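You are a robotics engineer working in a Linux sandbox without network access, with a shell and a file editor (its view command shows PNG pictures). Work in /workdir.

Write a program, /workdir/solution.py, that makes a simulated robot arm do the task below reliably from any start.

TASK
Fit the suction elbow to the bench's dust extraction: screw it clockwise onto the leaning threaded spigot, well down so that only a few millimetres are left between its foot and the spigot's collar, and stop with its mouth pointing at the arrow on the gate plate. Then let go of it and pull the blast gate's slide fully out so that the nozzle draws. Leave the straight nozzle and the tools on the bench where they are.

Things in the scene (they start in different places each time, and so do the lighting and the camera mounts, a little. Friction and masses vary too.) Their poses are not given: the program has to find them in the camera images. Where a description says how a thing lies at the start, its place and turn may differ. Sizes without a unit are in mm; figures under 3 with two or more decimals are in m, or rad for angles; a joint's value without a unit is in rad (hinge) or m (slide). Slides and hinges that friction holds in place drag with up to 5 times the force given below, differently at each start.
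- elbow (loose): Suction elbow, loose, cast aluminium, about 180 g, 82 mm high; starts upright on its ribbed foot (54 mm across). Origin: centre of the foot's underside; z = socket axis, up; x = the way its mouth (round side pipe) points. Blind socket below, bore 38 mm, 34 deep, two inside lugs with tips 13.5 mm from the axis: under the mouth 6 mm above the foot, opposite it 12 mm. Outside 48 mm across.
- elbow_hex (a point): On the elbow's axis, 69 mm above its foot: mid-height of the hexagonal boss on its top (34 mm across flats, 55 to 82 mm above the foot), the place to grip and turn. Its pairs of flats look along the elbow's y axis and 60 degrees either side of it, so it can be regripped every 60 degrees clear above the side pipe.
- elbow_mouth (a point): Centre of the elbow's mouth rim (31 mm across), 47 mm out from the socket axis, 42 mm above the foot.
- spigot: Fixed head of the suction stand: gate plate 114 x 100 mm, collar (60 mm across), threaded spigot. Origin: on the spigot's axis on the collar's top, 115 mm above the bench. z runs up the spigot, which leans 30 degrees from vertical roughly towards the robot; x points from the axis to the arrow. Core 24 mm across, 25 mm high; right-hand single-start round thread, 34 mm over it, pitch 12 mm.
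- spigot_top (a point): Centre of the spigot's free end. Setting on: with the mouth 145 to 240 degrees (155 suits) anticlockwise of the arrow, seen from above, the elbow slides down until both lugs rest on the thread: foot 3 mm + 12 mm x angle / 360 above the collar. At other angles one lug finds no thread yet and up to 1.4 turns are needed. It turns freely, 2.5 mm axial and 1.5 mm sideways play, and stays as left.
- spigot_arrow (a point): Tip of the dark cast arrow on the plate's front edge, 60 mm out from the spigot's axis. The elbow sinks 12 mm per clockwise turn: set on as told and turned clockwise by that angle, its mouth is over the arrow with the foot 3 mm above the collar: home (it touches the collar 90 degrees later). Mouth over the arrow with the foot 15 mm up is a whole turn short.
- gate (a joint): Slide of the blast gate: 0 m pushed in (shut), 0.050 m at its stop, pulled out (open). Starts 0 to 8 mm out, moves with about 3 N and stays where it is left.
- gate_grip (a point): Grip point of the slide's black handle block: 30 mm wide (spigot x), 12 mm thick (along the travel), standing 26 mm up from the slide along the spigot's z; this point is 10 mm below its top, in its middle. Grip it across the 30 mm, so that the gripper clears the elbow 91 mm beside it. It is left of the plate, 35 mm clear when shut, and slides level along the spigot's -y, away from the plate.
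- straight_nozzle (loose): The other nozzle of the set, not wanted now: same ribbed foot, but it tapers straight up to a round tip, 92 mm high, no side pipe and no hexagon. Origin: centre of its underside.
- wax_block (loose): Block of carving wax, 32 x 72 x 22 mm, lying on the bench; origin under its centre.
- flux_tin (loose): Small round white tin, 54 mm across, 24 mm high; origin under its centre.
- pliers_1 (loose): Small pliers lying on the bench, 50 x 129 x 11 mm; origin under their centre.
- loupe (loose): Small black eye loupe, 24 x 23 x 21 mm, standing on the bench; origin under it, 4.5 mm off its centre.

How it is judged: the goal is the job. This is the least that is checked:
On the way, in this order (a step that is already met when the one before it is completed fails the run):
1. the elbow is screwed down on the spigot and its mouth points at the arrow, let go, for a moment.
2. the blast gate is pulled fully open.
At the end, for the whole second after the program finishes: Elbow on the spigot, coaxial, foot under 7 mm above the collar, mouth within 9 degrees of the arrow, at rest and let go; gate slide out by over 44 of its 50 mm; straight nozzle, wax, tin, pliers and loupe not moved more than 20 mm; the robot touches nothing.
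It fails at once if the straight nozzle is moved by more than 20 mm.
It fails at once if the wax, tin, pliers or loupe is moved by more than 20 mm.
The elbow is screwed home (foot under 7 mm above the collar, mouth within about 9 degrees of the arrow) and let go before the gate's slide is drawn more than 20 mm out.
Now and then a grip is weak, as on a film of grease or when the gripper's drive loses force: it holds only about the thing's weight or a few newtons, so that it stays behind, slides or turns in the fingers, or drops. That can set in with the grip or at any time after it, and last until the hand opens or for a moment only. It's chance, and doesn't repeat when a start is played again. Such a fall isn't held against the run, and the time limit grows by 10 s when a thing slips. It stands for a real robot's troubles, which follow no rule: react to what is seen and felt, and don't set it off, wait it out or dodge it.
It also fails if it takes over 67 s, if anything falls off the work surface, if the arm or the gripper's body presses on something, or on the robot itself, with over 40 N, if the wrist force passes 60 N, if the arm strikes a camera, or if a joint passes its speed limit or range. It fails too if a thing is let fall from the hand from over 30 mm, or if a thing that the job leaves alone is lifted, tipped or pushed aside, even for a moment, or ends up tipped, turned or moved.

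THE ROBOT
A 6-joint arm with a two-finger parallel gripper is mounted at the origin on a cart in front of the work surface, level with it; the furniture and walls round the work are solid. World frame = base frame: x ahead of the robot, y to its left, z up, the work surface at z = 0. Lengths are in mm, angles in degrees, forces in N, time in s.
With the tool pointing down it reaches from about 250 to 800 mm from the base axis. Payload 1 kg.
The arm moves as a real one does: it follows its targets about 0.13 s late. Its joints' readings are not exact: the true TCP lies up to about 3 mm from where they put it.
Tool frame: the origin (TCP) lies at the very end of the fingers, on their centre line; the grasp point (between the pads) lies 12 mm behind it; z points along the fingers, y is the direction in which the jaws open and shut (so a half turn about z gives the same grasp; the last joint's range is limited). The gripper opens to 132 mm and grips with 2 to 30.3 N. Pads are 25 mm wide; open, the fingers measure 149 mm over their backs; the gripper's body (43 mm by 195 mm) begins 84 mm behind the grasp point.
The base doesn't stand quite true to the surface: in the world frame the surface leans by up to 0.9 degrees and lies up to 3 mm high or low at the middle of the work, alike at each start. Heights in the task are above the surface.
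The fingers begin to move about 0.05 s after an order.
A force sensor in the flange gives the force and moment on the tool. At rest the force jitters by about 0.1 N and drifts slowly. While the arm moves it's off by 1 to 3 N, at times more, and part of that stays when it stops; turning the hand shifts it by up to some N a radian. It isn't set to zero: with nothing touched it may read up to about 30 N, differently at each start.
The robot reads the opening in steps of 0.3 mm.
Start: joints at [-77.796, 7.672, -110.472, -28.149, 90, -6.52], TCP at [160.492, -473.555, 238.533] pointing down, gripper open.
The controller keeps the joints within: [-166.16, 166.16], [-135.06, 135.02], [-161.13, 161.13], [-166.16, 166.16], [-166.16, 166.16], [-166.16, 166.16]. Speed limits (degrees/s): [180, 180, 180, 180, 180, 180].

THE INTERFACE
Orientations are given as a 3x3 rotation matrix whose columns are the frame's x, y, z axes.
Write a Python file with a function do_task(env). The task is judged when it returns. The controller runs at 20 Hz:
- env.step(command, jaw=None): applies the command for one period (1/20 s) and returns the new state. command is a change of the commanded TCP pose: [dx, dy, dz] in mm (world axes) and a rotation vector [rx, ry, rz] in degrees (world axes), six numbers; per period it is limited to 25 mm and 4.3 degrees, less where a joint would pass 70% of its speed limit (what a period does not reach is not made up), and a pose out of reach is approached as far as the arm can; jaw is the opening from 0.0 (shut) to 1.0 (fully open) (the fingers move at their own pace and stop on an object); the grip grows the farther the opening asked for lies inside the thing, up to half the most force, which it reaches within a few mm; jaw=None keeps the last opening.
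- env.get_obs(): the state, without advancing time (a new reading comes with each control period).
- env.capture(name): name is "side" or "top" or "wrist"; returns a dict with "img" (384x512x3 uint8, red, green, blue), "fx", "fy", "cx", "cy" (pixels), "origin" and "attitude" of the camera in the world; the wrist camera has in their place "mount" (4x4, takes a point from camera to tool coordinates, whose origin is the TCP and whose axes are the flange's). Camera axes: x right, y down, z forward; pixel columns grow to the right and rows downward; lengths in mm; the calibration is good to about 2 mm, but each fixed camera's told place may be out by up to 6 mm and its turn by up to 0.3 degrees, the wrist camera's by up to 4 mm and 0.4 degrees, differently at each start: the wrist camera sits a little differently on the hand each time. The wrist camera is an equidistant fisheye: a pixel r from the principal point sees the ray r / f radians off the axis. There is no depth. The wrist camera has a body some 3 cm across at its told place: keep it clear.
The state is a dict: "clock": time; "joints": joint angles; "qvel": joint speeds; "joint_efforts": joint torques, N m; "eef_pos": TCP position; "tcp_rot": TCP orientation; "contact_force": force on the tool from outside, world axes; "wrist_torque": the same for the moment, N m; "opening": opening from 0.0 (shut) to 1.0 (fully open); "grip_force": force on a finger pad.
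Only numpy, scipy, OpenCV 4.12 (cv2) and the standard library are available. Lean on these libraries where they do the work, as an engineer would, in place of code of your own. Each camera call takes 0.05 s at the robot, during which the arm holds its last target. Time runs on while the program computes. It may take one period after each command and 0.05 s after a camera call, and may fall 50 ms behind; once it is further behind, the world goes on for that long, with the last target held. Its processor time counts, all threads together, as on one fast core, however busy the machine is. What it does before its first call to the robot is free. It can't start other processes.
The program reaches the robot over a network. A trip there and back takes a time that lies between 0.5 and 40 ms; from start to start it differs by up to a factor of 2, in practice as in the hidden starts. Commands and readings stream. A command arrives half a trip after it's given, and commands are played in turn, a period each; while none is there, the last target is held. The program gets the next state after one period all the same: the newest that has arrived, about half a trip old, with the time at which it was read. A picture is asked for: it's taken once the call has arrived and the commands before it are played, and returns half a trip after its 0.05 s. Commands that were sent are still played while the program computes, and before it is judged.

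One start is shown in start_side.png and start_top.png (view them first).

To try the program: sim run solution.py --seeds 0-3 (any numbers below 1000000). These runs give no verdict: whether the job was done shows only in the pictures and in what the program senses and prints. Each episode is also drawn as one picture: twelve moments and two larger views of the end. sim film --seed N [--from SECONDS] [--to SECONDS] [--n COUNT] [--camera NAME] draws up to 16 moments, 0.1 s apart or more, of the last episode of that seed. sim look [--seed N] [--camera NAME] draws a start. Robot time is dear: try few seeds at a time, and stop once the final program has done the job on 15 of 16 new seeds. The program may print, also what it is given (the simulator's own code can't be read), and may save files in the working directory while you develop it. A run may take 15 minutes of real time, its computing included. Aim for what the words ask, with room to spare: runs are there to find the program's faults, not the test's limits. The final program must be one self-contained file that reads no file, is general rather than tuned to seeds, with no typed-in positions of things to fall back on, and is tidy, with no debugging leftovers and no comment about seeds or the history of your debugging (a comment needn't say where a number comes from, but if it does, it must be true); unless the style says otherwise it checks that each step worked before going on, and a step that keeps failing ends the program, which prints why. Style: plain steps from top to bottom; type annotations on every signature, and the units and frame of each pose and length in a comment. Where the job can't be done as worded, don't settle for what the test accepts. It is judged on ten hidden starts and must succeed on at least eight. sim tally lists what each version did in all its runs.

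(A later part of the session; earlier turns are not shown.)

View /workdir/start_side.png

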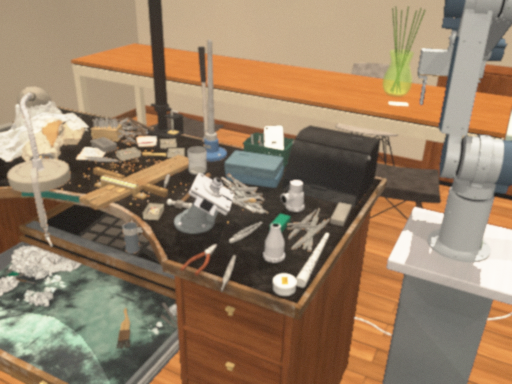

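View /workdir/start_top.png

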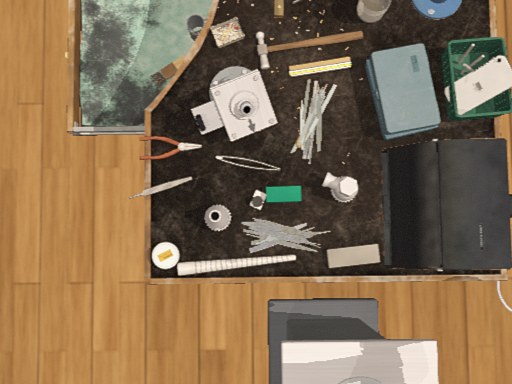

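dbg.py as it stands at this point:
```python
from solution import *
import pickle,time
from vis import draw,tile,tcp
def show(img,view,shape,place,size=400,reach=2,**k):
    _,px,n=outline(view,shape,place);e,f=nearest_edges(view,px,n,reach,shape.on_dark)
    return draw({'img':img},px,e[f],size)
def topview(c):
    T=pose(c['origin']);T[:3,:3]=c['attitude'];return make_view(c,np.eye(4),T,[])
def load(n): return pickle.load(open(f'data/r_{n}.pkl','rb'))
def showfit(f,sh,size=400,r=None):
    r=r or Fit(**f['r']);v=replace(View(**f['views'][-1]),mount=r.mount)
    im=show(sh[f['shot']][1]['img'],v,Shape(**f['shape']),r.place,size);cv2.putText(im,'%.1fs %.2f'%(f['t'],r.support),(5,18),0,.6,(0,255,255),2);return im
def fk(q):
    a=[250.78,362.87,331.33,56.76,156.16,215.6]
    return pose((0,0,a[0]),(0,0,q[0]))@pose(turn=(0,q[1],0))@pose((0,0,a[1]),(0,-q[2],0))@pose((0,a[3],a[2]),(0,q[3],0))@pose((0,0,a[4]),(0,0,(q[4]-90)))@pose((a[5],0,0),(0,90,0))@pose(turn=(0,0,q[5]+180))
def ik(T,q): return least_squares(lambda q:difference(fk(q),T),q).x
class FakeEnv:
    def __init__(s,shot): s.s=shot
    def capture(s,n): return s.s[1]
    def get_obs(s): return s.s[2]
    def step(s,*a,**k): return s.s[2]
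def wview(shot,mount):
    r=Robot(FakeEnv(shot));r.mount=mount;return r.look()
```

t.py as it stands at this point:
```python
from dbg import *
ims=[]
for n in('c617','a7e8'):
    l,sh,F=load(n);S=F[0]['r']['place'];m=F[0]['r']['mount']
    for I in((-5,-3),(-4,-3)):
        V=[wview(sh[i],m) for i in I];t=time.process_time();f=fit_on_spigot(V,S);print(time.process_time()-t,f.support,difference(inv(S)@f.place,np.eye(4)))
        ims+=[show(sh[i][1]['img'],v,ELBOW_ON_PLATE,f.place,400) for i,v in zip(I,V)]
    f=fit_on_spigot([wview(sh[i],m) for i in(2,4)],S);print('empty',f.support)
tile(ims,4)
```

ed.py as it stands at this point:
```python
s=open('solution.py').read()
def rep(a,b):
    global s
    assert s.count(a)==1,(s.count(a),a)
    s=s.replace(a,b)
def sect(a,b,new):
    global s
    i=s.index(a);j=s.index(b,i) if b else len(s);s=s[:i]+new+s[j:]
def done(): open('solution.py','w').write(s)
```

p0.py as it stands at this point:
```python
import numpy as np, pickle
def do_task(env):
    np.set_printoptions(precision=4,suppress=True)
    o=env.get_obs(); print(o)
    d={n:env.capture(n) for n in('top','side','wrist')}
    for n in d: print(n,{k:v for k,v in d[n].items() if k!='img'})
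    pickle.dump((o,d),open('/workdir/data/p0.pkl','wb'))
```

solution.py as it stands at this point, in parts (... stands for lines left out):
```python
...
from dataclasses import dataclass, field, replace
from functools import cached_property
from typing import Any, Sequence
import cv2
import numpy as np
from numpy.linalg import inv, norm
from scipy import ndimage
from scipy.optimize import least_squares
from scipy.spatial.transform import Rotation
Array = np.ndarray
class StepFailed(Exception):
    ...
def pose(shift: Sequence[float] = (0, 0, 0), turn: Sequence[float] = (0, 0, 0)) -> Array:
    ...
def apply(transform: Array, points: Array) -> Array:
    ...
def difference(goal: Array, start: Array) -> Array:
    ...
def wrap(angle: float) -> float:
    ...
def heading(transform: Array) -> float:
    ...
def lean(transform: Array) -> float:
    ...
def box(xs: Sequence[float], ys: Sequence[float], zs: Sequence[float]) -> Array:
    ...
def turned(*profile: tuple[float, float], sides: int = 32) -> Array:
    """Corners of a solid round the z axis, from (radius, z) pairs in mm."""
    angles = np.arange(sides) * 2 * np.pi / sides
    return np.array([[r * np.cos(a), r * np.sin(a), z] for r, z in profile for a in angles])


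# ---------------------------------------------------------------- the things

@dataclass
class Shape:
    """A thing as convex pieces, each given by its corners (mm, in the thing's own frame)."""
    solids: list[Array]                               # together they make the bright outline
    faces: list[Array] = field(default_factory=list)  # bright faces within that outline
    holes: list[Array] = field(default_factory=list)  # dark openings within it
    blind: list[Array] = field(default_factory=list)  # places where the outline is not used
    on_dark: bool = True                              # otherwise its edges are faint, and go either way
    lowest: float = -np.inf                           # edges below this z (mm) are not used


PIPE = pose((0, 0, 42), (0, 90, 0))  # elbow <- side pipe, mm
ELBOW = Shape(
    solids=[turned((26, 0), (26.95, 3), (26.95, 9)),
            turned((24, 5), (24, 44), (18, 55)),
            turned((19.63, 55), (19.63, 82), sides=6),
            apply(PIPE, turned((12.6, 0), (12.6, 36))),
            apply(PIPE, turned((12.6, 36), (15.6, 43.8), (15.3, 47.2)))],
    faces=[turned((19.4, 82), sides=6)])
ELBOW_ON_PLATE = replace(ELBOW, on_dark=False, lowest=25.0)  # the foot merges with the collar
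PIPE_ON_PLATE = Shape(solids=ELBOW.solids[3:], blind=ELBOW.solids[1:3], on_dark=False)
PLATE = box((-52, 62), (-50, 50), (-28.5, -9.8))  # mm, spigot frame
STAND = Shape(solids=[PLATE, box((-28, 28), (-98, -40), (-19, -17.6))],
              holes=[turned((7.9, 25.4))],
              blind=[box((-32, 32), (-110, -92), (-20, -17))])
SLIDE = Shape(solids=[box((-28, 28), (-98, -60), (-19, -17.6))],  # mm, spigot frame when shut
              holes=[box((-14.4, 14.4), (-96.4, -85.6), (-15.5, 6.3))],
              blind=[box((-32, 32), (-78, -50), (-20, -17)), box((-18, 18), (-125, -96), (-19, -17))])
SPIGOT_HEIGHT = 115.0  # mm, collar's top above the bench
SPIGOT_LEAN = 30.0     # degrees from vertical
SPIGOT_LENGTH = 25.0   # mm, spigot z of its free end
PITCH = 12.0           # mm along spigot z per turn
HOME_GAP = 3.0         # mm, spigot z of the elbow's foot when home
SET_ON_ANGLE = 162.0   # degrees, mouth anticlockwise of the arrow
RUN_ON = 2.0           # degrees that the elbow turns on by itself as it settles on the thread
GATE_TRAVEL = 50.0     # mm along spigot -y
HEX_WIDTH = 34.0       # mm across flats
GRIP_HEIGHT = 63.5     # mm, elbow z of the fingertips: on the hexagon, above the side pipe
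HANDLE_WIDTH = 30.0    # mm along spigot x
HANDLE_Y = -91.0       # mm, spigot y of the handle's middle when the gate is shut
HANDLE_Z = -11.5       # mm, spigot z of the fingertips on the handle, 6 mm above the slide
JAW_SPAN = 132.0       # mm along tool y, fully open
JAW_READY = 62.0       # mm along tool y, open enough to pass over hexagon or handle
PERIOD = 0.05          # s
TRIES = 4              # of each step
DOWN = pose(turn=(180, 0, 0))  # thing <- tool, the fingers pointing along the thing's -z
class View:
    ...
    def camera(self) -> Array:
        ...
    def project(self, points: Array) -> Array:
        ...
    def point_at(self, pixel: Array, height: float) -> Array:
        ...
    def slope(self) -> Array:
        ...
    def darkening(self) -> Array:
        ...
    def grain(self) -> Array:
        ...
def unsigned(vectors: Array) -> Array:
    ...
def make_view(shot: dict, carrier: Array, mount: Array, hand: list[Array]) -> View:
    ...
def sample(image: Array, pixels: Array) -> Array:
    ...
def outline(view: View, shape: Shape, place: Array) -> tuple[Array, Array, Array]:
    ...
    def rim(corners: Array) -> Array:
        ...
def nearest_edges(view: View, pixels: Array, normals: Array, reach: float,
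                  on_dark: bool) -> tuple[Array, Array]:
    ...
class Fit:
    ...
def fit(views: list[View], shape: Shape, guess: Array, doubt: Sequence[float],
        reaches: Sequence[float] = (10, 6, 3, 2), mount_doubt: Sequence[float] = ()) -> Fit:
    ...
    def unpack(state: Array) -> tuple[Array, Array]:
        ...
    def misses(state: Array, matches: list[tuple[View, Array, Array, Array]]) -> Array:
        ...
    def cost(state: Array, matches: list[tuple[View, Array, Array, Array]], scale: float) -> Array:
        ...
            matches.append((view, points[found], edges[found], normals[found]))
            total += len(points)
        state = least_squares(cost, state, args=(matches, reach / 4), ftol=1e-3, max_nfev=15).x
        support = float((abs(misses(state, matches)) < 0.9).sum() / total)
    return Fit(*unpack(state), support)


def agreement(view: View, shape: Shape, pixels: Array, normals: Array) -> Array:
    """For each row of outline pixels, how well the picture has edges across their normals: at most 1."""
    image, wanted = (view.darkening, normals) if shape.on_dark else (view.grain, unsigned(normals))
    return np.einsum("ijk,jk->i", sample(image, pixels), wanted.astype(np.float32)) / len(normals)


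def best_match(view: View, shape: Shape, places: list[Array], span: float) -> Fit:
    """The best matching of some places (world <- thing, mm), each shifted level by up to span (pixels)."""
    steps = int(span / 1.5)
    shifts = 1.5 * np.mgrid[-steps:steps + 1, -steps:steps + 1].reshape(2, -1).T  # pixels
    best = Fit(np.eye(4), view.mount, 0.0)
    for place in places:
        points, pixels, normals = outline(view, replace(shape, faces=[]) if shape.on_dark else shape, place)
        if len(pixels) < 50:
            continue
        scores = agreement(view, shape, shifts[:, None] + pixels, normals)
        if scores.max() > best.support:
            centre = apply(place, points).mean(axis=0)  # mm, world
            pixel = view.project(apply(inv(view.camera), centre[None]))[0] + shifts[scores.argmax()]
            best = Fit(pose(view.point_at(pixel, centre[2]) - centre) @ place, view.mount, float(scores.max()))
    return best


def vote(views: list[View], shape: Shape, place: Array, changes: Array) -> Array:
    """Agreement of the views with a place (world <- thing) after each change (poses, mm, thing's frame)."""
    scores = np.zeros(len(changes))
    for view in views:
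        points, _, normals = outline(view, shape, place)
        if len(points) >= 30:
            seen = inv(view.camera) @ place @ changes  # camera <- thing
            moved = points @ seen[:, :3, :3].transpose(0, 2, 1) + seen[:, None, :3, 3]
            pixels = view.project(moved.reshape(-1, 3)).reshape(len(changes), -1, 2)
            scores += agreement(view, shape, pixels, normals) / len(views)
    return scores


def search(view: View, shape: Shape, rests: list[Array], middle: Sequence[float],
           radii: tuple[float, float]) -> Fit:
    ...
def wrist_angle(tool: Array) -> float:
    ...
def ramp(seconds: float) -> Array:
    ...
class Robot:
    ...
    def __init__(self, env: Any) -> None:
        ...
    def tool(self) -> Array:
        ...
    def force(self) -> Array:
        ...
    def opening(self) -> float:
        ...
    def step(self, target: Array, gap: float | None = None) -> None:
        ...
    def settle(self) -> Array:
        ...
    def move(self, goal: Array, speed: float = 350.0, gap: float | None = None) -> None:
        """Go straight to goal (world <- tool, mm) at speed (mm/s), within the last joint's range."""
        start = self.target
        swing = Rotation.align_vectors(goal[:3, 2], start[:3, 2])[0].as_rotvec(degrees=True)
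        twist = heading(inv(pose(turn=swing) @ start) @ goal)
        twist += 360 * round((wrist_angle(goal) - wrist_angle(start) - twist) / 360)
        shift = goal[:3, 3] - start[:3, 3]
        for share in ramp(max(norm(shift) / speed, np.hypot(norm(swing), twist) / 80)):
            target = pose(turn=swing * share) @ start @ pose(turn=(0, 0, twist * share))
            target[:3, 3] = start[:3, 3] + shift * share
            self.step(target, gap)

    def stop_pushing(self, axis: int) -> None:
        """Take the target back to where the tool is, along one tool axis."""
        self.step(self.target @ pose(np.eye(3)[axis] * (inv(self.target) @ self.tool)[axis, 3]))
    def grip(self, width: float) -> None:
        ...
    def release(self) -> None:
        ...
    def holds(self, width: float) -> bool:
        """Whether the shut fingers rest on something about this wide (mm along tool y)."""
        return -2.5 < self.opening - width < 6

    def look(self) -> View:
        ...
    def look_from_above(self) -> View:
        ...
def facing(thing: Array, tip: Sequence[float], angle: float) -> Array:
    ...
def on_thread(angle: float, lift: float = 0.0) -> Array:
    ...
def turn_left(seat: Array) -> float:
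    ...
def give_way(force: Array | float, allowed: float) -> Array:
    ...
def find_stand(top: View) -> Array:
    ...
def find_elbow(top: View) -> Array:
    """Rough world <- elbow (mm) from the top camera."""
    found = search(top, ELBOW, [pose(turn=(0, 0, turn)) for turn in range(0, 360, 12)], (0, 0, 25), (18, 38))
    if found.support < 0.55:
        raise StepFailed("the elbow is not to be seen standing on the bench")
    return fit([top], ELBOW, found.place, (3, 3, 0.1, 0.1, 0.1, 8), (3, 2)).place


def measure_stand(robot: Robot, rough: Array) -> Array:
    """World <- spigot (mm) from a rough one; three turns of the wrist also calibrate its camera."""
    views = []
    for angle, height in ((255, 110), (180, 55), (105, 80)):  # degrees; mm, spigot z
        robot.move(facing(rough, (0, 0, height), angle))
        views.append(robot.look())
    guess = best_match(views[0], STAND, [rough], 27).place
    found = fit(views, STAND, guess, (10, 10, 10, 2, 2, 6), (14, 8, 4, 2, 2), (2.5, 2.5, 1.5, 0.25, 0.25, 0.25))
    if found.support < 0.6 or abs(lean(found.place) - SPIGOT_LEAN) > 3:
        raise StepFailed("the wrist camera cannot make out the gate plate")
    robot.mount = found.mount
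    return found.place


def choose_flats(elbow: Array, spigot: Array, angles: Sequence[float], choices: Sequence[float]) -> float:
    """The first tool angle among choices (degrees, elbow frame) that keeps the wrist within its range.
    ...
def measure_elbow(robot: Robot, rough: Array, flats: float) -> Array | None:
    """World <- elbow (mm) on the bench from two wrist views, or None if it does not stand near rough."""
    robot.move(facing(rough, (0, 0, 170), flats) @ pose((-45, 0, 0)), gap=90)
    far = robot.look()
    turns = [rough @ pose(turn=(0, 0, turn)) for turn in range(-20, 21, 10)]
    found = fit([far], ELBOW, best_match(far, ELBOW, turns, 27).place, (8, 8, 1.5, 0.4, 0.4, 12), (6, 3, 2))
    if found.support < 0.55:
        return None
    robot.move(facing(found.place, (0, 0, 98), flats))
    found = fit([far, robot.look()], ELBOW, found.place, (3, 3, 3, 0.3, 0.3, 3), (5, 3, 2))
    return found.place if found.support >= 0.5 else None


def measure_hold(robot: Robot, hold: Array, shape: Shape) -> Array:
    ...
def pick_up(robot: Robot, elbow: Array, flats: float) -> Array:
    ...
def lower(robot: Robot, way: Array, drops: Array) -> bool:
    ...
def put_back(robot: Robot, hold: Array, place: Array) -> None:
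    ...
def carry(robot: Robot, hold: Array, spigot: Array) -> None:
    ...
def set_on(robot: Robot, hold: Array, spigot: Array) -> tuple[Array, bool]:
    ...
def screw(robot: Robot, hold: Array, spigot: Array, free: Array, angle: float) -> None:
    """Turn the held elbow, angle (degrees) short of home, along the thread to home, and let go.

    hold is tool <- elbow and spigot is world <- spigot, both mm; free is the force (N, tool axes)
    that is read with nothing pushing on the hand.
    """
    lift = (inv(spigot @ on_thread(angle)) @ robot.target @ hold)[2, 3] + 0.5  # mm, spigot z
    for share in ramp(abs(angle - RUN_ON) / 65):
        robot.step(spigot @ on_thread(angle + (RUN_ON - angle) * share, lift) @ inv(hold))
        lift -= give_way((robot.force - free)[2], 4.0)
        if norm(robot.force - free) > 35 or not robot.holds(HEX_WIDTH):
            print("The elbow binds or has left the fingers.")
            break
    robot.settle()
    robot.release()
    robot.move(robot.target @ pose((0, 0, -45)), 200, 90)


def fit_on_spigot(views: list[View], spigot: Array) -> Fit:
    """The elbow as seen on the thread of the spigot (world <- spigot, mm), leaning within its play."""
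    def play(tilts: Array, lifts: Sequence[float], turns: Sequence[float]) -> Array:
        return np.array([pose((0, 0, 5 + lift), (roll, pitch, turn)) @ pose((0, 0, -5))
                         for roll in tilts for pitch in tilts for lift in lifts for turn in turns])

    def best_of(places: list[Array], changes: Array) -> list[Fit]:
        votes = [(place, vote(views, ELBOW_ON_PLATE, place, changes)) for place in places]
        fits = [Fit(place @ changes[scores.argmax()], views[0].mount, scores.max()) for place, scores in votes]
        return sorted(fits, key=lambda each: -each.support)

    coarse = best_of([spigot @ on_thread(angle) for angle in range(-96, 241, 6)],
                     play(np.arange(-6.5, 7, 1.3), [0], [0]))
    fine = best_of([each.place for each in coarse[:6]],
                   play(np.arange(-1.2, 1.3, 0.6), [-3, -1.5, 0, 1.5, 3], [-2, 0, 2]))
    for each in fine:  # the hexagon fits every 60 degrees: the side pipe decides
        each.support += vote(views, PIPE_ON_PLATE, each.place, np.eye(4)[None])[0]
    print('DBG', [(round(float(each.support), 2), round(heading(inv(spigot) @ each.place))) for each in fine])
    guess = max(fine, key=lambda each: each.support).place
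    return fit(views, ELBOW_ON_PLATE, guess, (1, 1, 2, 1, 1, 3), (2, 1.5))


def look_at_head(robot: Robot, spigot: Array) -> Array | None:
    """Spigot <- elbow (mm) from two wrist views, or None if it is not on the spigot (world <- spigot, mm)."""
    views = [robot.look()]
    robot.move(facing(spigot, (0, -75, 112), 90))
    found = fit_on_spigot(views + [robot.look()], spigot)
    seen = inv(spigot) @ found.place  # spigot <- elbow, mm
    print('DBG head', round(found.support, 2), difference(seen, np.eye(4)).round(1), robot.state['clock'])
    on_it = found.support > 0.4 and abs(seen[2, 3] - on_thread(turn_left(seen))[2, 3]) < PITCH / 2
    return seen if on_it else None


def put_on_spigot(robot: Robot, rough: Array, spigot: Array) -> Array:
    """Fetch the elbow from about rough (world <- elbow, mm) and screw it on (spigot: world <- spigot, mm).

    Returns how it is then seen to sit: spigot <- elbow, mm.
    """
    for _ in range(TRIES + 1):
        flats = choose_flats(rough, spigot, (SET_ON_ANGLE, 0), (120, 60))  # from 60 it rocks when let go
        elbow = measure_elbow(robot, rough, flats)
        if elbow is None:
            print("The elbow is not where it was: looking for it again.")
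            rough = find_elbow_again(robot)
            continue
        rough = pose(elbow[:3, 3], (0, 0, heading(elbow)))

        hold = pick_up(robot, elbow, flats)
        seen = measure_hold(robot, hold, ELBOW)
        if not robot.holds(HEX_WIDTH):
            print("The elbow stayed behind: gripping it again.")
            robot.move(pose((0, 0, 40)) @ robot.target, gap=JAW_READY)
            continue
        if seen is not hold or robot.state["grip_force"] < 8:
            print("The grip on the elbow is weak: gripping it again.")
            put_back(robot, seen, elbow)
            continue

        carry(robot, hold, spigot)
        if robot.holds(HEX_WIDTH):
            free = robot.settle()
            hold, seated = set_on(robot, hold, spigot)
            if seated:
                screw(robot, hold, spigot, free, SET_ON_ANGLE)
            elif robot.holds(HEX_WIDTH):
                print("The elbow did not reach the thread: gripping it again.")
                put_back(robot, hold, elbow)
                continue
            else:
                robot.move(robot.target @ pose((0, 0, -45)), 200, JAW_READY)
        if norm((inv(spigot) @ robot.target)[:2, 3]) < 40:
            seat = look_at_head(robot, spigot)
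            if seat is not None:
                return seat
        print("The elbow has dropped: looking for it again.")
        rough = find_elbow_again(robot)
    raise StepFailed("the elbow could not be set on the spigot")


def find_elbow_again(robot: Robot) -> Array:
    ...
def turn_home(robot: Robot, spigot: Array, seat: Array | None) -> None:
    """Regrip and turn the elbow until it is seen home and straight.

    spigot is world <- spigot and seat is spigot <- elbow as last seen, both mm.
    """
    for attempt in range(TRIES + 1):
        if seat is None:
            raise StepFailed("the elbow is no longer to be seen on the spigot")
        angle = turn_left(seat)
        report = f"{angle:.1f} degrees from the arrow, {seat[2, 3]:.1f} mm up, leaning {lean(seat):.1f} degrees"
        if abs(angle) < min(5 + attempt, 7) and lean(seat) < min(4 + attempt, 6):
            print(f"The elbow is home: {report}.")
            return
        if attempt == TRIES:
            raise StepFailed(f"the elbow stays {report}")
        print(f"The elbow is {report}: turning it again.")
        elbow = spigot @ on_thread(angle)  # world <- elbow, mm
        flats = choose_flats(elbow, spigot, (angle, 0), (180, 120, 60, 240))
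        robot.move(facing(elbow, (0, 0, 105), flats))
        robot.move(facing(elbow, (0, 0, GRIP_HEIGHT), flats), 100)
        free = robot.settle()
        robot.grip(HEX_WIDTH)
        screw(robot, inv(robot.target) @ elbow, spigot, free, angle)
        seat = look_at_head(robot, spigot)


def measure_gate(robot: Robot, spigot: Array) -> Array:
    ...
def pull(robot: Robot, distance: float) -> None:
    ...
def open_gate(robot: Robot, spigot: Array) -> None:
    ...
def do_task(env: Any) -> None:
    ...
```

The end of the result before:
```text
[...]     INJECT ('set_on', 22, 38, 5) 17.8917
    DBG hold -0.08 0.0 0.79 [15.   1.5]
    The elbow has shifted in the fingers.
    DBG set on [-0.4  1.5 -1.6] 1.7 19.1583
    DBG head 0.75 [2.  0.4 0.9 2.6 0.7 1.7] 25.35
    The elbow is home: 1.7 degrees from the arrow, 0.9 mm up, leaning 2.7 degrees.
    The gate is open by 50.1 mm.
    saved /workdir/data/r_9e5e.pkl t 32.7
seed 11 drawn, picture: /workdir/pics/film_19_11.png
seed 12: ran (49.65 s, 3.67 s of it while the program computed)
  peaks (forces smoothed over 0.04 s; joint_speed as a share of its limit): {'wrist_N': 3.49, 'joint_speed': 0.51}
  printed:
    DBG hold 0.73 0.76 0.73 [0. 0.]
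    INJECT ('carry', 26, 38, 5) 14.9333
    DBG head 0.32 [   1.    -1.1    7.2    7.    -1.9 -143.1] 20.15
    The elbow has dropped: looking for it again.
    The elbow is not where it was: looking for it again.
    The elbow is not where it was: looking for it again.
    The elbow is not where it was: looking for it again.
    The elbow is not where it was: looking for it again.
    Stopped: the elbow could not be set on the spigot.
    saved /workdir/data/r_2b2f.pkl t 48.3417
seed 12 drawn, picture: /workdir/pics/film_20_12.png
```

```bash
cd /workdir; cat > t.py <<'E'
from dbg import *
ims=[]
for n in('fac1','3186','2b2f'):
    l,sh,F=load(n);S=F[1]['r']['place'];m=F[1]['r']['mount']
    i=[i for i,s in enumerate(sh) if s[0]=='top'][1]
    v=topview(sh[i][1]);b=search(v,ELBOW,[pose(turn=(0,0,y)) for y in range(0,360,12)],(0,0,25),(18,38));print(b.support,b.place[:3,3],S[:3,3],F[3]['r']['place'][:3,3],difference(m,sh[0][1]['mount']))
    ims+=[sh[k][1]['img'][:,:,::-1] for k in(7,i-2,i-1,i)]
tile(ims,4)
for n in '22aa bc5e 9e5e ba4e bafc 155a aace 2d8e 1da3'.split():
    l,sh,F=load(n);print(n,F[1]['r']['place'][:3,3],F[3]['r']['place'][:3,3],difference(F[1]['r']['mount'],sh[0][1]['mount']),np.array([f['r']['support'] for f in F]))
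E
python3 t.py
```

View /workdir/m.png

```text
0.6270305514335632 [372.39 378.34   0.  ] [618.04 243.27 114.77] [461.89 269.33  -2.63] [ 0.77  1.24 -0.02  0.15  0.19 -0.01]
0.5933958888053894 [492.34  25.78  -0.  ] [619.62 268.31 114.83] [417.57 356.29  -2.16] [ 0.42 -1.7   0.03  0.11 -0.06  0.  ]
0.6235723495483398 [348.68 403.42   0.  ] [572.22 224.2  116.45] [497.05  22.23   1.39] [-1.5  -0.04  0.04 -0.08  0.19  0.  ]
22aa [625.62 255.43 114.75] [476.28  11.48  -0.17] [-0.35  0.96 -0.02  0.09  0.32 -0.01] [0.99 0.92 0.78 0.78 0.82 0.76 0.75 0.72 0.85 0.85]
bc5e [623.31 225.36 112.95] [398.76 302.69  -5.55] [ 2.15  2.15 -0.1  -0.09  0.09 -0.03] [0.93 0.96 0.75 0.83 0.68 0.84 0.88 0.88]
9e5e [587.55 238.9  113.59] [418.67 360.31  -4.35] [ 2.97 -0.39 -0.03  0.39  0.11 -0.01] [0.91 0.94 0.81 0.86 0.75 0.76 0.86]
ba4e [646.91 245.61 114.48] [429.35  21.86  -1.53] [ 1.27  2.07 -0.05 -0.1   0.19 -0.03] [0.95 0.98 0.85 0.82 0.64 0.9  0.88]
bafc [604.48 274.3  113.7 ] [447.37  -0.23  -1.35] [ 2.83 -0.15 -0.04  0.26  0.11 -0.01] [0.96 0.93 0.84 0.89 0.55 0.86 0.81]
155a [586.33 193.97 115.8 ] [439.65  34.01  -0.24] [-0.62 -0.37  0.04 -0.07  0.21  0.  ] [0.96 0.95 0.8  0.78 0.61 0.88 0.83]
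aace [629.15 205.88 111.39] [425.06 313.34  -6.48] [-1.13 -0.31 -0.1  -0.02  0.23  0.01] [0.87 0.97 0.78 0.81 0.74 0.8  0.85]
2d8e [621.21 235.13 112.73] [396.74 341.05  -5.16] [-2.52 -1.02 -0.04  0.08  0.07  0.02] [0.95 0.94 0.68 0.76 0.67 0.86 0.77]
1da3 [602.03 233.84 116.57] [407.41 315.19  -0.96] [-0.19 -1.4   0.04 -0.02  0.23  0.02] [0.94 0.95 0.88 0.82 0.73 0.89 0.84]
```

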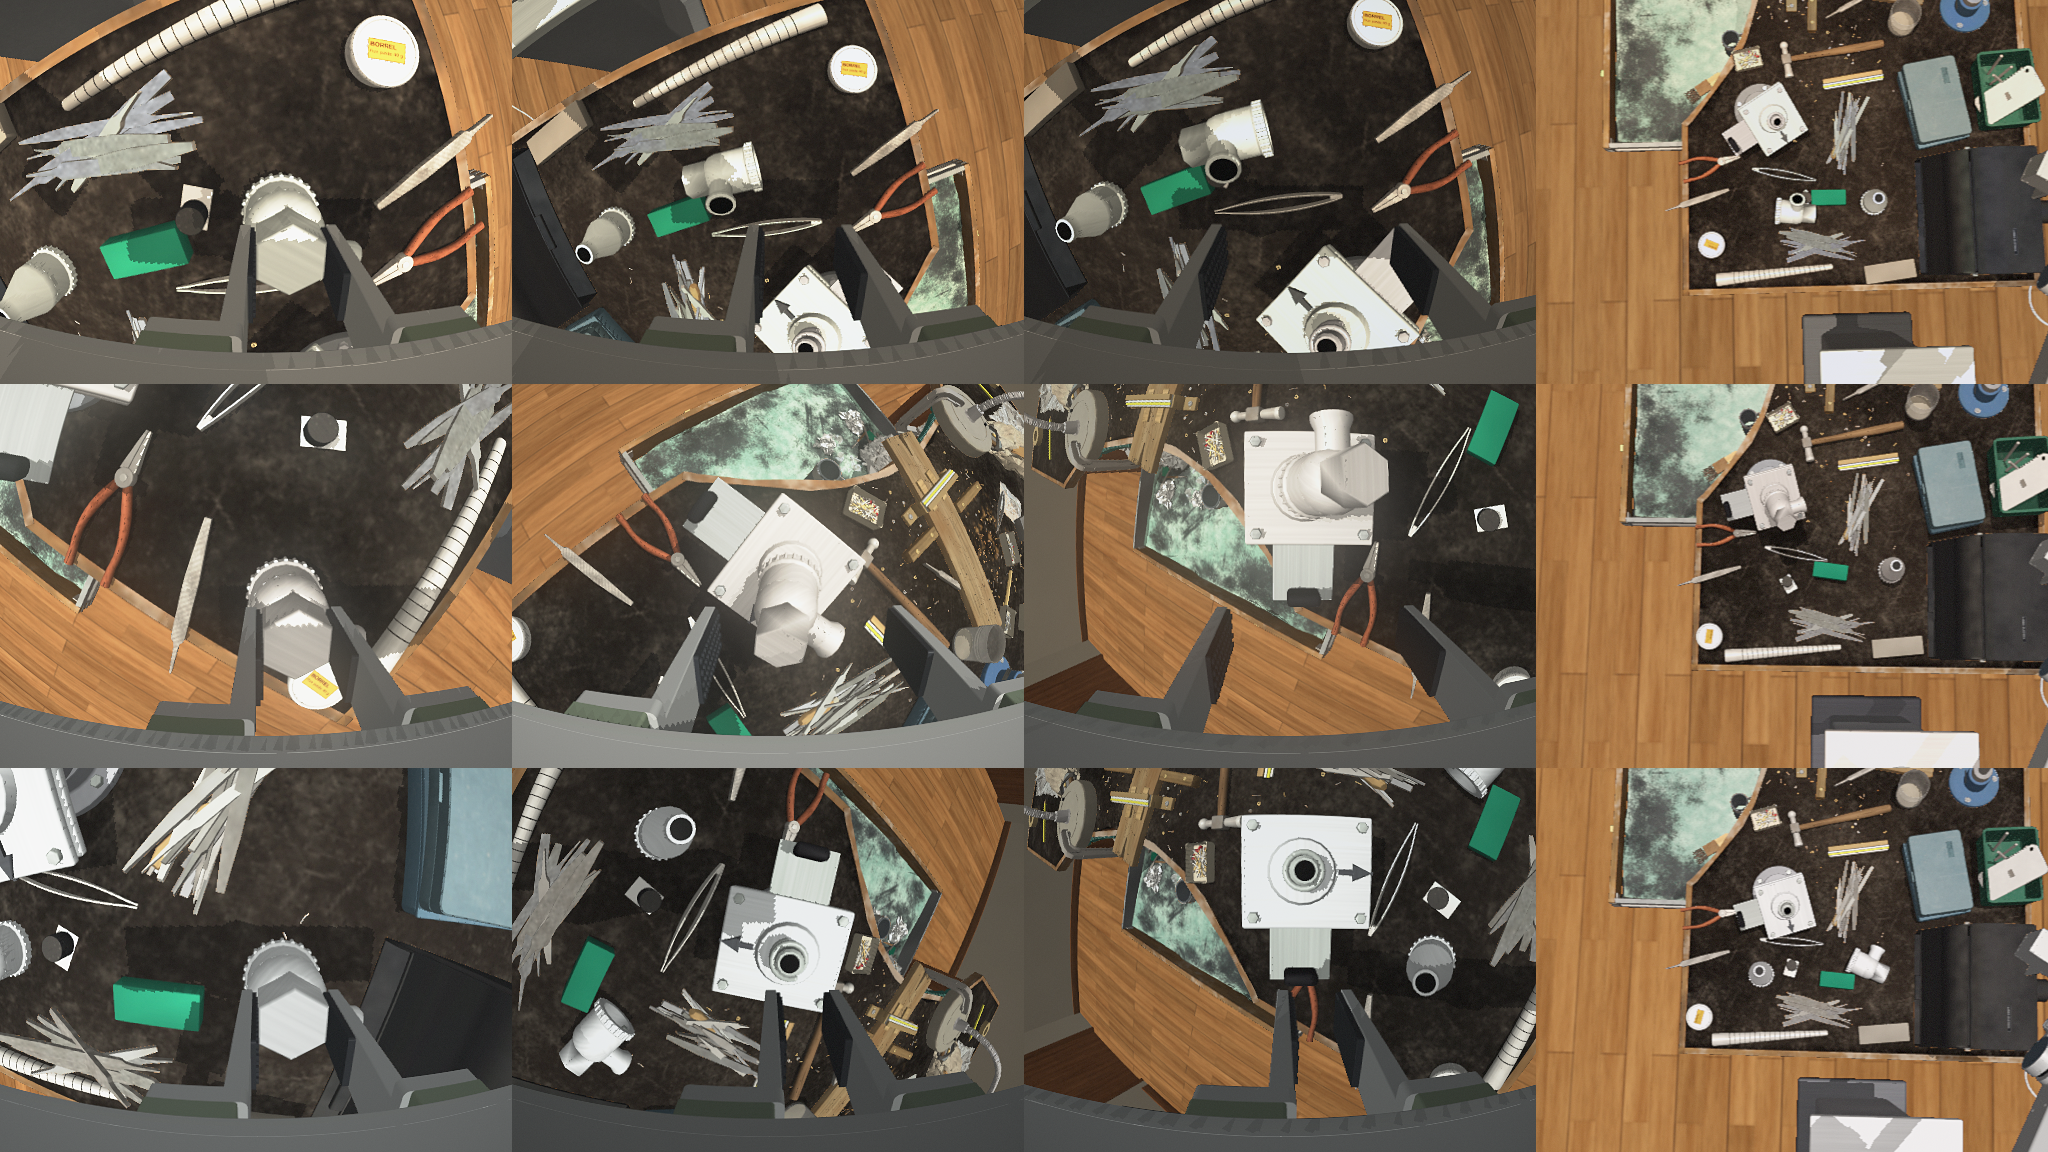

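```bash
cd /workdir; python3 - <<'E'
from ed import *
rep('''spigot: Array) -> Fit:
    """The elbow as seen on the thread of the spigot (world <- spigot, mm), leaning within its play."""''','''spigot: Array, sag: float) -> Fit:
    """The elbow as seen on the spigot (world <- spigot, mm), leaning downhill by about sag (degrees)."""''')
rep("    coarse = best_of([spigot @ on_thread(angle) for","    sagging = spigot @ pose((0, 0, 18), (0, sag, 0)) @ pose((0, 0, -18))  # it tips about its lugs\n    coarse = best_of([sagging @ on_thread(angle) for")
rep("(1, 1, 2, 1, 1, 3), (2, 1.5))","(1.5, 1.5, 2, 1.5, 1.5, 3), (2, 2, 1.5))")
sect("    found = fit_on_spigot(views + ","def put_on_spigot",'''    views.append(robot.look())
    found = fit_on_spigot(views, spigot, 0)
    if found.support < 0.5 or lean(inv(spigot) @ found.place) > 8:  # with little thread in hand it can hang askew
        found = max([found] + [fit_on_spigot(views, spigot, sag) for sag in (12, 23)], key=lambda each: each.support)
    seat = inv(spigot) @ found.place  # spigot <- elbow, mm
    print('DBG head', round(found.support, 2), difference(seat, np.eye(4)).round(1), robot.state['clock'])
    on_it = found.support > 0.4 and abs(seat[2, 3] - on_thread(turn_left(seat))[2, 3]) < PITCH / 2
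    return seat if on_it else None


''')
rep("        elbow = spigot @ on_thread(angle)  # world <- elbow, mm\n","        askew = lean(seat) > 9  # less than that the fingers straighten as they shut\n        elbow = spigot @ (seat if askew else on_thread(angle))  # world <- elbow, mm\n")
rep("        screw(robot, inv(robot.target) @ elbow, spigot, free, angle)","""        hold = inv(robot.target) @ elbow  # tool <- elbow, mm
        if askew:
            robot.move(spigot @ on_thread(angle, -0.5) @ inv(hold), 25, limit=25)
        screw(robot, hold, spigot, free, angle)""")
sect("    def move(","        start = self.target",'''    def move(self, goal: Array, speed: float = 350.0, gap: float | None = None, limit: float = np.inf) -> None:
        """Go straight to goal (world <- tool, mm) at speed (mm/s), within the last joint's range.

        The fingers go to gap (mm along tool y). Gives up if the force changes by over limit (N).
        """
        free = self.force
''')
rep("            self.step(target, gap)\n","""            self.step(target, gap)
            if norm(self.force - free) > limit:
                self.step(self.tool)
                raise StepFailed("the hand is blocked")
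""")
rep("limit=25","limit=35")
rep("> 35 or not robot.holds(HEX_WIDTH):","> 35 or robot.opening < HEX_WIDTH - 2.5:")
rep("return -2.5 < self.opening - width < 6","return -2.5 < self.opening - width < 6")
sect("    if found.support < 0.55:\n        raise StepFailed(\"the elbow is not to","def measure_stand",'''    exact = fit([top], replace(ELBOW, faces=[]), found.place, (3, 3, 0.1, 0.1, 0.1, 8), (3, 2))
    print('DBG top', round(found.support, 2), round(exact.support, 2))
    if found.support < 0.5 or exact.support < 0.75:
        raise StepFailed("the elbow is not to be seen standing on the bench")
    return exact.place


''')
done()
E
for s in $(seq 12 51); do f=$(sim look --seed $s --camera top | cut -d' ' -f2); mv $f looks/top_$s.png; done
cat > t2.py <<'E'
from dbg import *
ims=[]
for n in('fac1','3186','2b2f'):
    l,sh,F=load(n);S=F[1]['r']['place'];m=F[1]['r']['mount']
    i=[i for i,s in enumerate(sh) if s[0]=='top'][1]
    try: find_elbow(topview(sh[i][1]))
    except StepFailed as e: print(e)
    if n!='fac1':
        V=[wview(sh[k],m) for k in(i-2,i-1)]
        for sag in(0,12,23):
            f=fit_on_spigot(V,S,sag);print(sag,f.support,difference(inv(S)@f.place,np.eye(4)),lean(inv(S)@f.place))
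            if n=='3186' and sag: ims+=[show(sh[k][1]['img'],v,ELBOW_ON_PLATE,f.place,400) for k,v in zip((i-2,i-1),V)]
tile(ims,4,'m2.png')
o,d=pickle.load(open('data/p0.pkl','rb'));c=d['top'];ims=[]
for s in range(10,52):
    c['img']=cv2.imread(f'looks/top_{s}.png')[:,:,::-1];v=topview(c);print(s,end=' ')
    try: ims+=[show(c['img'],v,STAND,find_stand(v),160),show(c['img'],v,ELBOW,find_elbow(v),160)]
    except StepFailed as e: print(e)
tile(ims,12)
E
python3 t2.py
```

View /workdir/m.png

View /workdir/m2.png

```text
DBG top 0.63 0.81
DBG top 0.59 0.76
DBG [(0.33, 8), (0.41, 20), (0.31, -2), (0.34, -6), (0.39, 22), (0.25, 14)]
0 0.27845884413309985 [ 1.29  0.51  2.12 -0.37 -6.51 21.04] 6.487135562878557
DBG [(0.29, 152), (0.55, 21), (0.62, 85), (0.41, 23), (0.3, 81), (0.39, 37)]
12 0.32972972972972975 [ 0.1   1.46  7.75 11.61 17.89 87.  ] 19.309167067530474
DBG [(0.92, -145), (0.77, -143), (0.67, -152), (0.46, 148), (0.43, 152), (0.73, 97)]
23 0.6261022927689595 [  -1.72   -1.45    9.17  -31.88   -0.84 -145.19] 23.838748816766337
DBG top 0.62 0.84
DBG [(0.33, -142), (0.23, 158), (0.25, 160), (0.28, 96), (0.29, -148), (0.22, -130)]
0 0.3253493013972056 [   0.47   -1.72    7.57    6.44   -2.29 -143.24] 5.186899191199395
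DBG [(0.22, -40), (0.19, -16), (0.23, -33), (0.37, 8), (0.13, -14), (0.37, 16)]
12 0.15942028985507245 [-3.34  0.33  5.34  7.08 13.18  7.64] 14.947912987321372
DBG [(0.18, -171), (0.17, -165), (0.36, 25), (0.31, 30), (0.32, -4), (0.37, 19)]
23 0.13513513513513514 [-5.91 -0.73  2.74  3.31 20.94 18.11] 21.112188623777016
10 DBG top 0.76 0.89
11 DBG top 0.8 0.99
12 DBG top 0.79 0.99
13 DBG top 0.74 1.0
14 DBG top 0.81 0.99
15 DBG top 0.74 1.0
16 DBG top 0.79 0.99
17 DBG top 0.76 1.0
18 DBG top 0.78 0.85
19 DBG top 0.79 0.99
20 DBG top 0.81 0.96
21 DBG top 0.72 0.93
22 DBG top 0.82 0.99
23 DBG top 0.8 1.0
24 DBG top 0.77 1.0
25 DBG top 0.77 0.96
26 DBG top 0.79 0.97
27 DBG top 0.78 0.99
28 DBG top 0.8 1.0
29 DBG top 0.8 1.0
30 DBG top 0.76 0.97
31 DBG top 0.79 0.97
32 DBG top 0.82 1.0
33 DBG top 0.79 0.97
34 DBG top 0.73 1.0
35 DBG top 0.73 0.93
36 DBG top 0.75 0.99
37 DBG top 0.76 0.86
38 DBG top 0.77 1.0
39 DBG top 0.79 0.96
40 DBG top 0.75 1.0
41 DBG top 0.76 0.96
42 DBG top 0.7 0.86
43 DBG top 0.8 0.97
44 DBG top 0.8 1.0
45 DBG top 0.82 1.0
46 DBG top 0.83 1.0
47 DBG top 0.78 1.0
48 DBG top 0.82 0.96
49 DBG top 0.75 0.83
50 DBG top 0.73 0.81
51 DBG top 0.77 1.0
```

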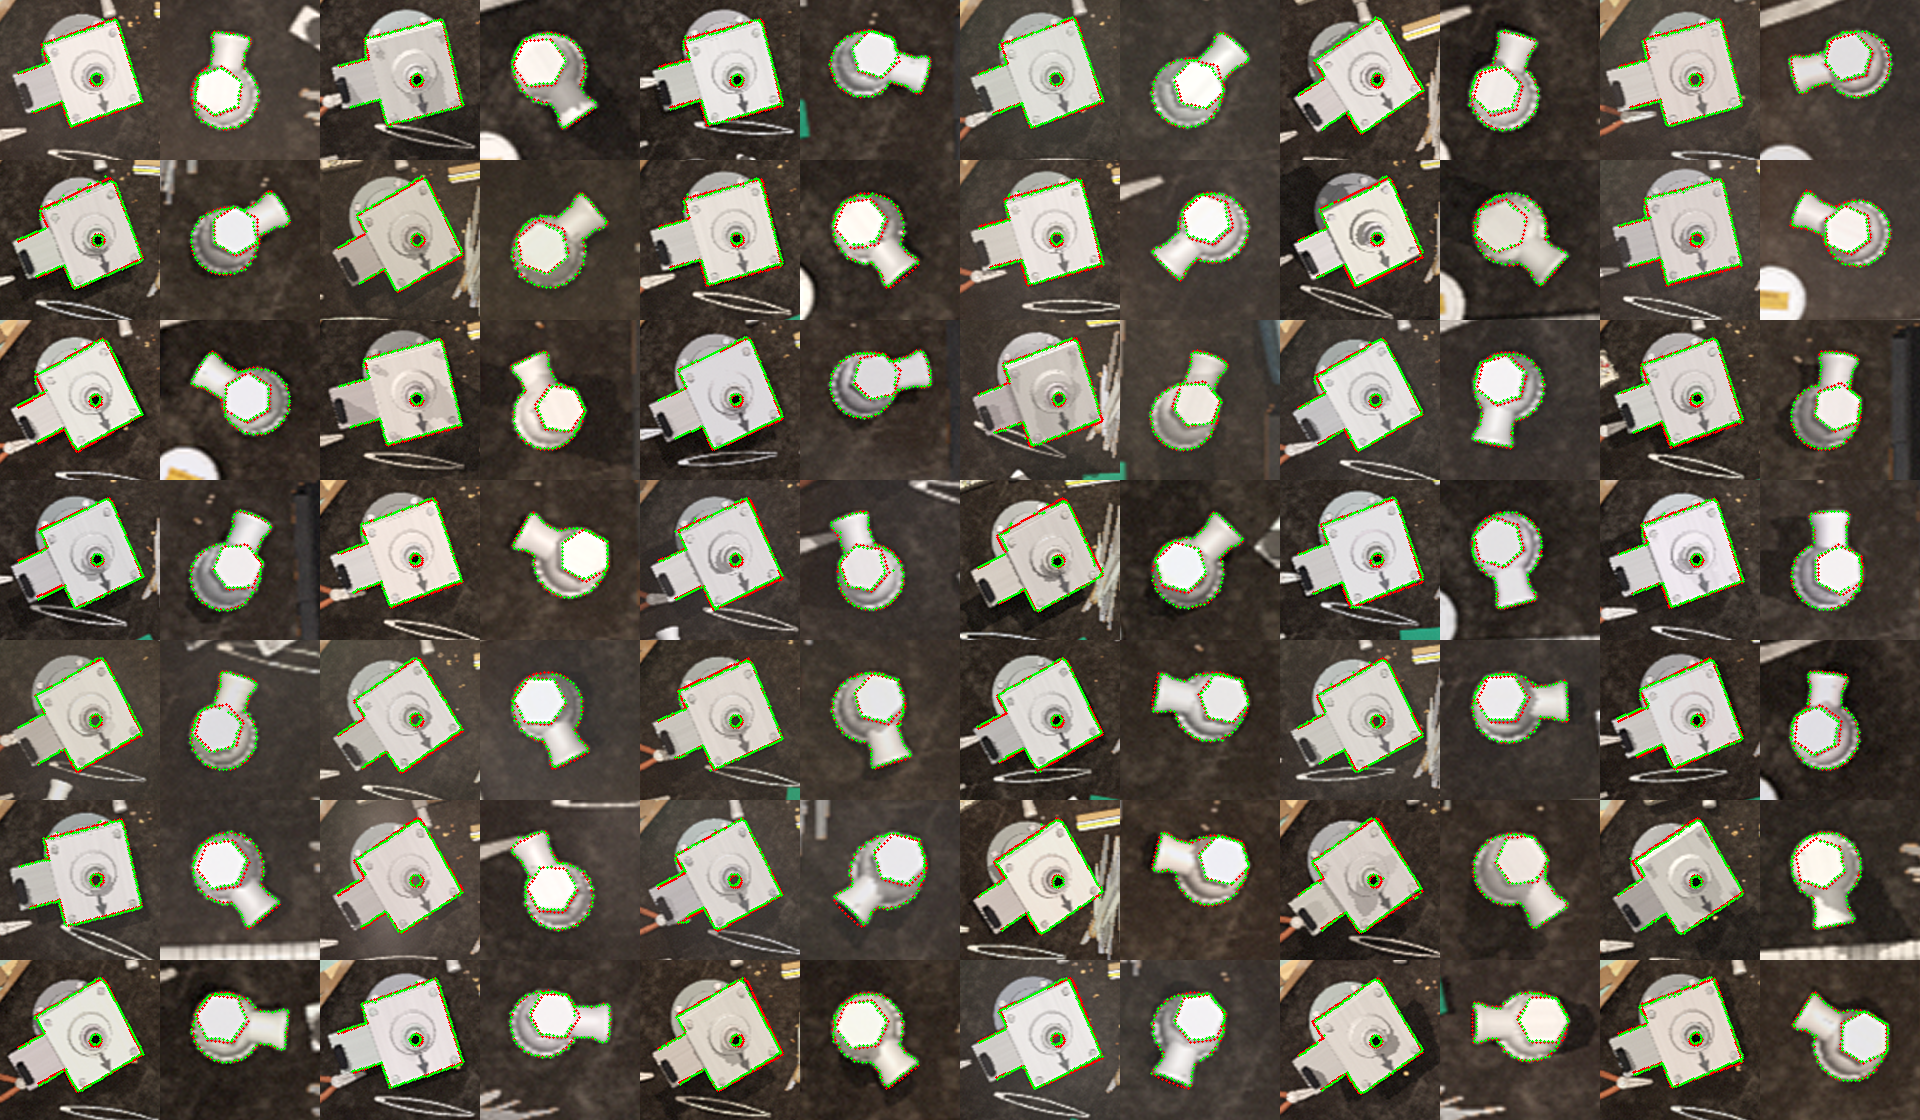

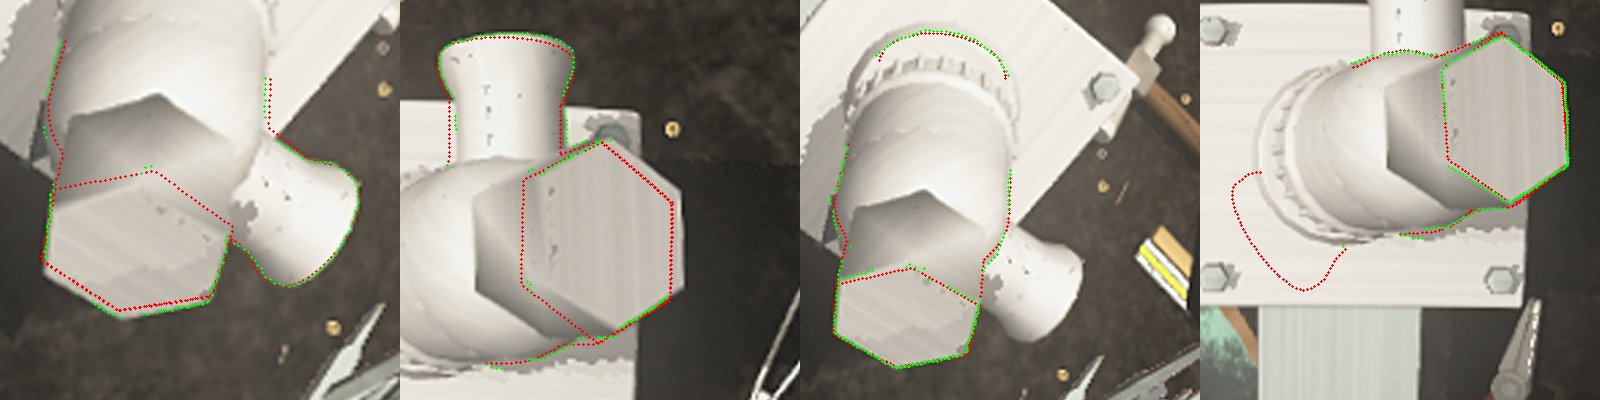

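```bash
cd /workdir; python3 - <<'E'
from ed import *
rep("are not used\n\n","are not used\n    telling: float = np.inf                           # edges this far (mm) from the z axis count threefold\n\n")
rep("faces=[turned((19.4, 82), sides=6)])","faces=[turned((19.4, 82), sides=6)],\n    telling=30.0)")
sect("def agreement","def best_match",'''def agreement(view: View, shape: Shape, points: Array, pixels: Array, normals: Array) -> Array:
    """How well the picture's edges match an outline's points (mm, thing's frame) at each row of pixels.

    It is 1 at best, and about 0 by chance.
    """
    image, wanted = (view.darkening, normals) if shape.on_dark else (view.grain, unsigned(normals))
    weights = np.where(norm(points[:, :2], axis=1, keepdims=True) > shape.telling, 3, 1)
    return np.einsum("ijk,jk->i", sample(image, pixels), (wanted * weights / weights.sum()).astype(np.float32))


''')
rep("agreement(view, shape, shifts","agreement(view, shape, points, shifts")
rep("agreement(view, shape, pixels","agreement(view, shape, points, pixels")
rep("coarse[:6]","coarse[:4]")
sect("    for each in fine:","def look_at_head",'''    def refined(place: Array) -> Fit:
        return fit(views, ELBOW_ON_PLATE, place, (1.5, 1.5, 2, 1.5, 1.5, 3), (2, 1.5))

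    hexagon = refined(fine[0].place).place
    sixths = [hexagon @ pose(turn=(0, 0, turn)) for turn in range(0, 360, 60)]  # the side pipe decides
    rocks = np.array([pose((0, 0, 82), (roll, pitch, turn)) @ pose((0, 0, -82))
                      for roll in (-3, -1.5, 0, 1.5, 3) for pitch in (-3, -1.5, 0, 1.5, 3) for turn in (-2, 0, 2)])
    print('DBG', [(round(float(each.support), 2), round(heading(inv(spigot) @ each.place))) for each in best_of(sixths, rocks)])
    return refined(best_of(sixths, rocks)[0].place)


''')
sect("PIPE_ON_PLATE","PLATE = box","")
done()
E
python3 t2.py | tr '\n' ';' ; cat > t3.py <<'E'
from dbg import *
for n in '22aa bc5e 9e5e ba4e bafc 155a aace 2d8e 1da3'.split():
    l,sh,F=load(n);S=F[1]['r']['place']
    for f in F:
        if not f['shape']['on_dark']:
            t=time.process_time();r=fit_on_spigot([View(**v) for v in f['views']],S,0);print(n,round(time.process_time()-t,2),round(r.support,2),difference(inv(S)@r.place,np.eye(4)))
E
echo; python3 t3.py
```

View /workdir/m2.png

```text
DBG top 0.56 0.51;the elbow is not to be seen standing on the bench;DBG top 0.45 0.43;the elbow is not to be seen standing on the bench;DBG [(0.31, 80), (0.16, 20), (0.1, -40), (0.07, -164), (0.06, -99), (0.05, 140)];0 0.2320754716981132 [ 2.71  1.41  6.32  1.64  7.54 79.88] 7.106080740289956;DBG [(0.8, 92), (0.58, 33), (0.52, -147), (0.41, -30), (0.39, 147), (0.33, -87)];12 0.8054545454545454 [ 2.77  2.41  5.44 11.96 18.62 90.06] 19.89131968979692;DBG [(0.77, 92), (0.6, 33), (0.54, -147), (0.43, -28), (0.4, 148), (0.32, -87)];23 0.8021778584392014 [ 2.45  2.56  5.37 12.27 18.84 89.85] 20.217970164224912;DBG top 0.58 0.34;the elbow is not to be seen standing on the bench;DBG [(0.26, 7), (0.19, 67), (0.15, 127), (0.14, -173), (0.14, -51), (0.12, -111)];0 0.33266533066132264 [ 0.27  1.61  0.03  3.03 -4.72  6.87] 5.6101216978562425;DBG [(0.16, 2), (0.07, 64), (0.06, 121), (0.04, -57), (0.02, -117), (0.0, -178)];12 0.1111111111111111 [-3.81 -2.67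  7.59 -7.27 15.74  1.88] 17.338577935543405;DBG [(0.2, 12), (0.09, -169), (0.08, 68), (0.08, -49), (0.07, -108), (0.07, 128)];23 0.1731958762886598 [-4.91 -0.07  6.63  9.54 15.63 10.58] 18.289513599471928;10 DBG top 0.76 0.9;11 DBG top 0.81 0.99;12 DBG top 0.81 0.99;13 DBG top 0.74 0.97;14 DBG top 0.81 0.99;15 DBG top 0.73 1.0;16 DBG top 0.79 0.99;17 DBG top 0.76 1.0;18 DBG top 0.79 0.85;19 DBG top 0.78 0.99;20 DBG top 0.8 0.96;21 DBG top 0.71 0.89;22 DBG top 0.82 0.99;23 DBG top 0.8 1.0;24 DBG top 0.77 1.0;25 DBG top 0.76 0.96;26 DBG top 0.78 0.97;27 DBG top 0.78 1.0;28 DBG top 0.81 1.0;29 DBG top 0.8 1.0;30 DBG top 0.76 0.97;31 DBG top 0.78 0.97;32 DBG top 0.82 1.0;33 DBG top 0.79 0.97;34 DBG top 0.72 0.97;35 DBG top 0.72 0.9;36 DBG top 0.74 0.99;37 DBG top 0.76 0.86;38 DBG top 0.76 1.0;39 DBG top 0.79 0.99;40 DBG top 0.75 1.0;41 DBG top 0.75 0.96;42 DBG top 0.73 0.84;43 DBG top 0.79 0.97;44 DBG top 0.8 1.0;45 DBG top 0.81 1.0;46 DBG top 0.82 1.0;47 DBG top 0.77 1.0;48 DBG top 0.81 0.96;49 DBG top 0.74 0.83;50 DBG top 0.74 0.83;51 DBG top 0.76 1.0;
DBG [(0.73, 3), (0.4, -179), (0.38, 123), (0.37, -57), (0.37, -117), (0.35, 63)]
22aa 0.43 0.74 [1.8  1.93 1.89 7.62 0.7  2.84]
DBG [(0.72, 2), (0.39, -178), (0.37, 62), (0.33, 122), (0.33, -116), (0.32, -58)]
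22aa 0.42 0.75 [ 2.91  1.07 -0.53  1.75  0.14  2.15]
DBG [(0.72, -4), (0.38, 176), (0.34, 116), (0.33, 55), (0.33, -123), (0.32, -66)]
bc5e 0.45 0.71 [ 2.26  1.    0.19  0.55  0.64 -3.52]
DBG [(0.7, 2), (0.4, 180), (0.34, 122), (0.32, -118), (0.31, 60), (0.3, -58)]
9e5e 0.42 0.76 [2.75 0.36 0.37 2.56 0.11 1.81]
DBG [(0.66, -3), (0.34, 115), (0.34, 175), (0.33, 55), (0.33, -124), (0.3, -65)]
ba4e 0.43 0.64 [ 1.47  0.44  2.2  -0.55  0.41 -2.6 ]
DBG [(0.53, -3), (0.3, -123), (0.3, 179), (0.26, 55), (0.26, 118), (0.22, -64)]
bafc 0.43 0.59 [ 2.48  1.54  2.37  0.33 -0.37 -2.46]
DBG [(0.65, -3), (0.4, 179), (0.35, 115), (0.34, 59), (0.34, -63), (0.3, -125)]
155a 0.44 0.68 [ 2.29  1.13  1.15  0.82 -0.03 -2.92]
DBG [(0.74, 2), (0.41, -178), (0.39, -56), (0.35, -116), (0.35, 62), (0.35, 124)]
aace 0.43 0.74 [ 2.25  1.84  1.84  1.09 -0.66  2.05]
DBG [(0.7, -1), (0.4, 179), (0.35, 117), (0.34, -59), (0.32, 61), (0.32, -121)]
2d8e 0.42 0.69 [ 1.18  0.6   2.74  0.49  0.99 -1.32]
DBG [(0.76, 3), (0.39, -57), (0.37, -175), (0.34, -115), (0.34, 63), (0.34, 125)]
1da3 0.43 0.74 [ 2.07  2.21  2.06  0.85 -0.62  2.39]
```

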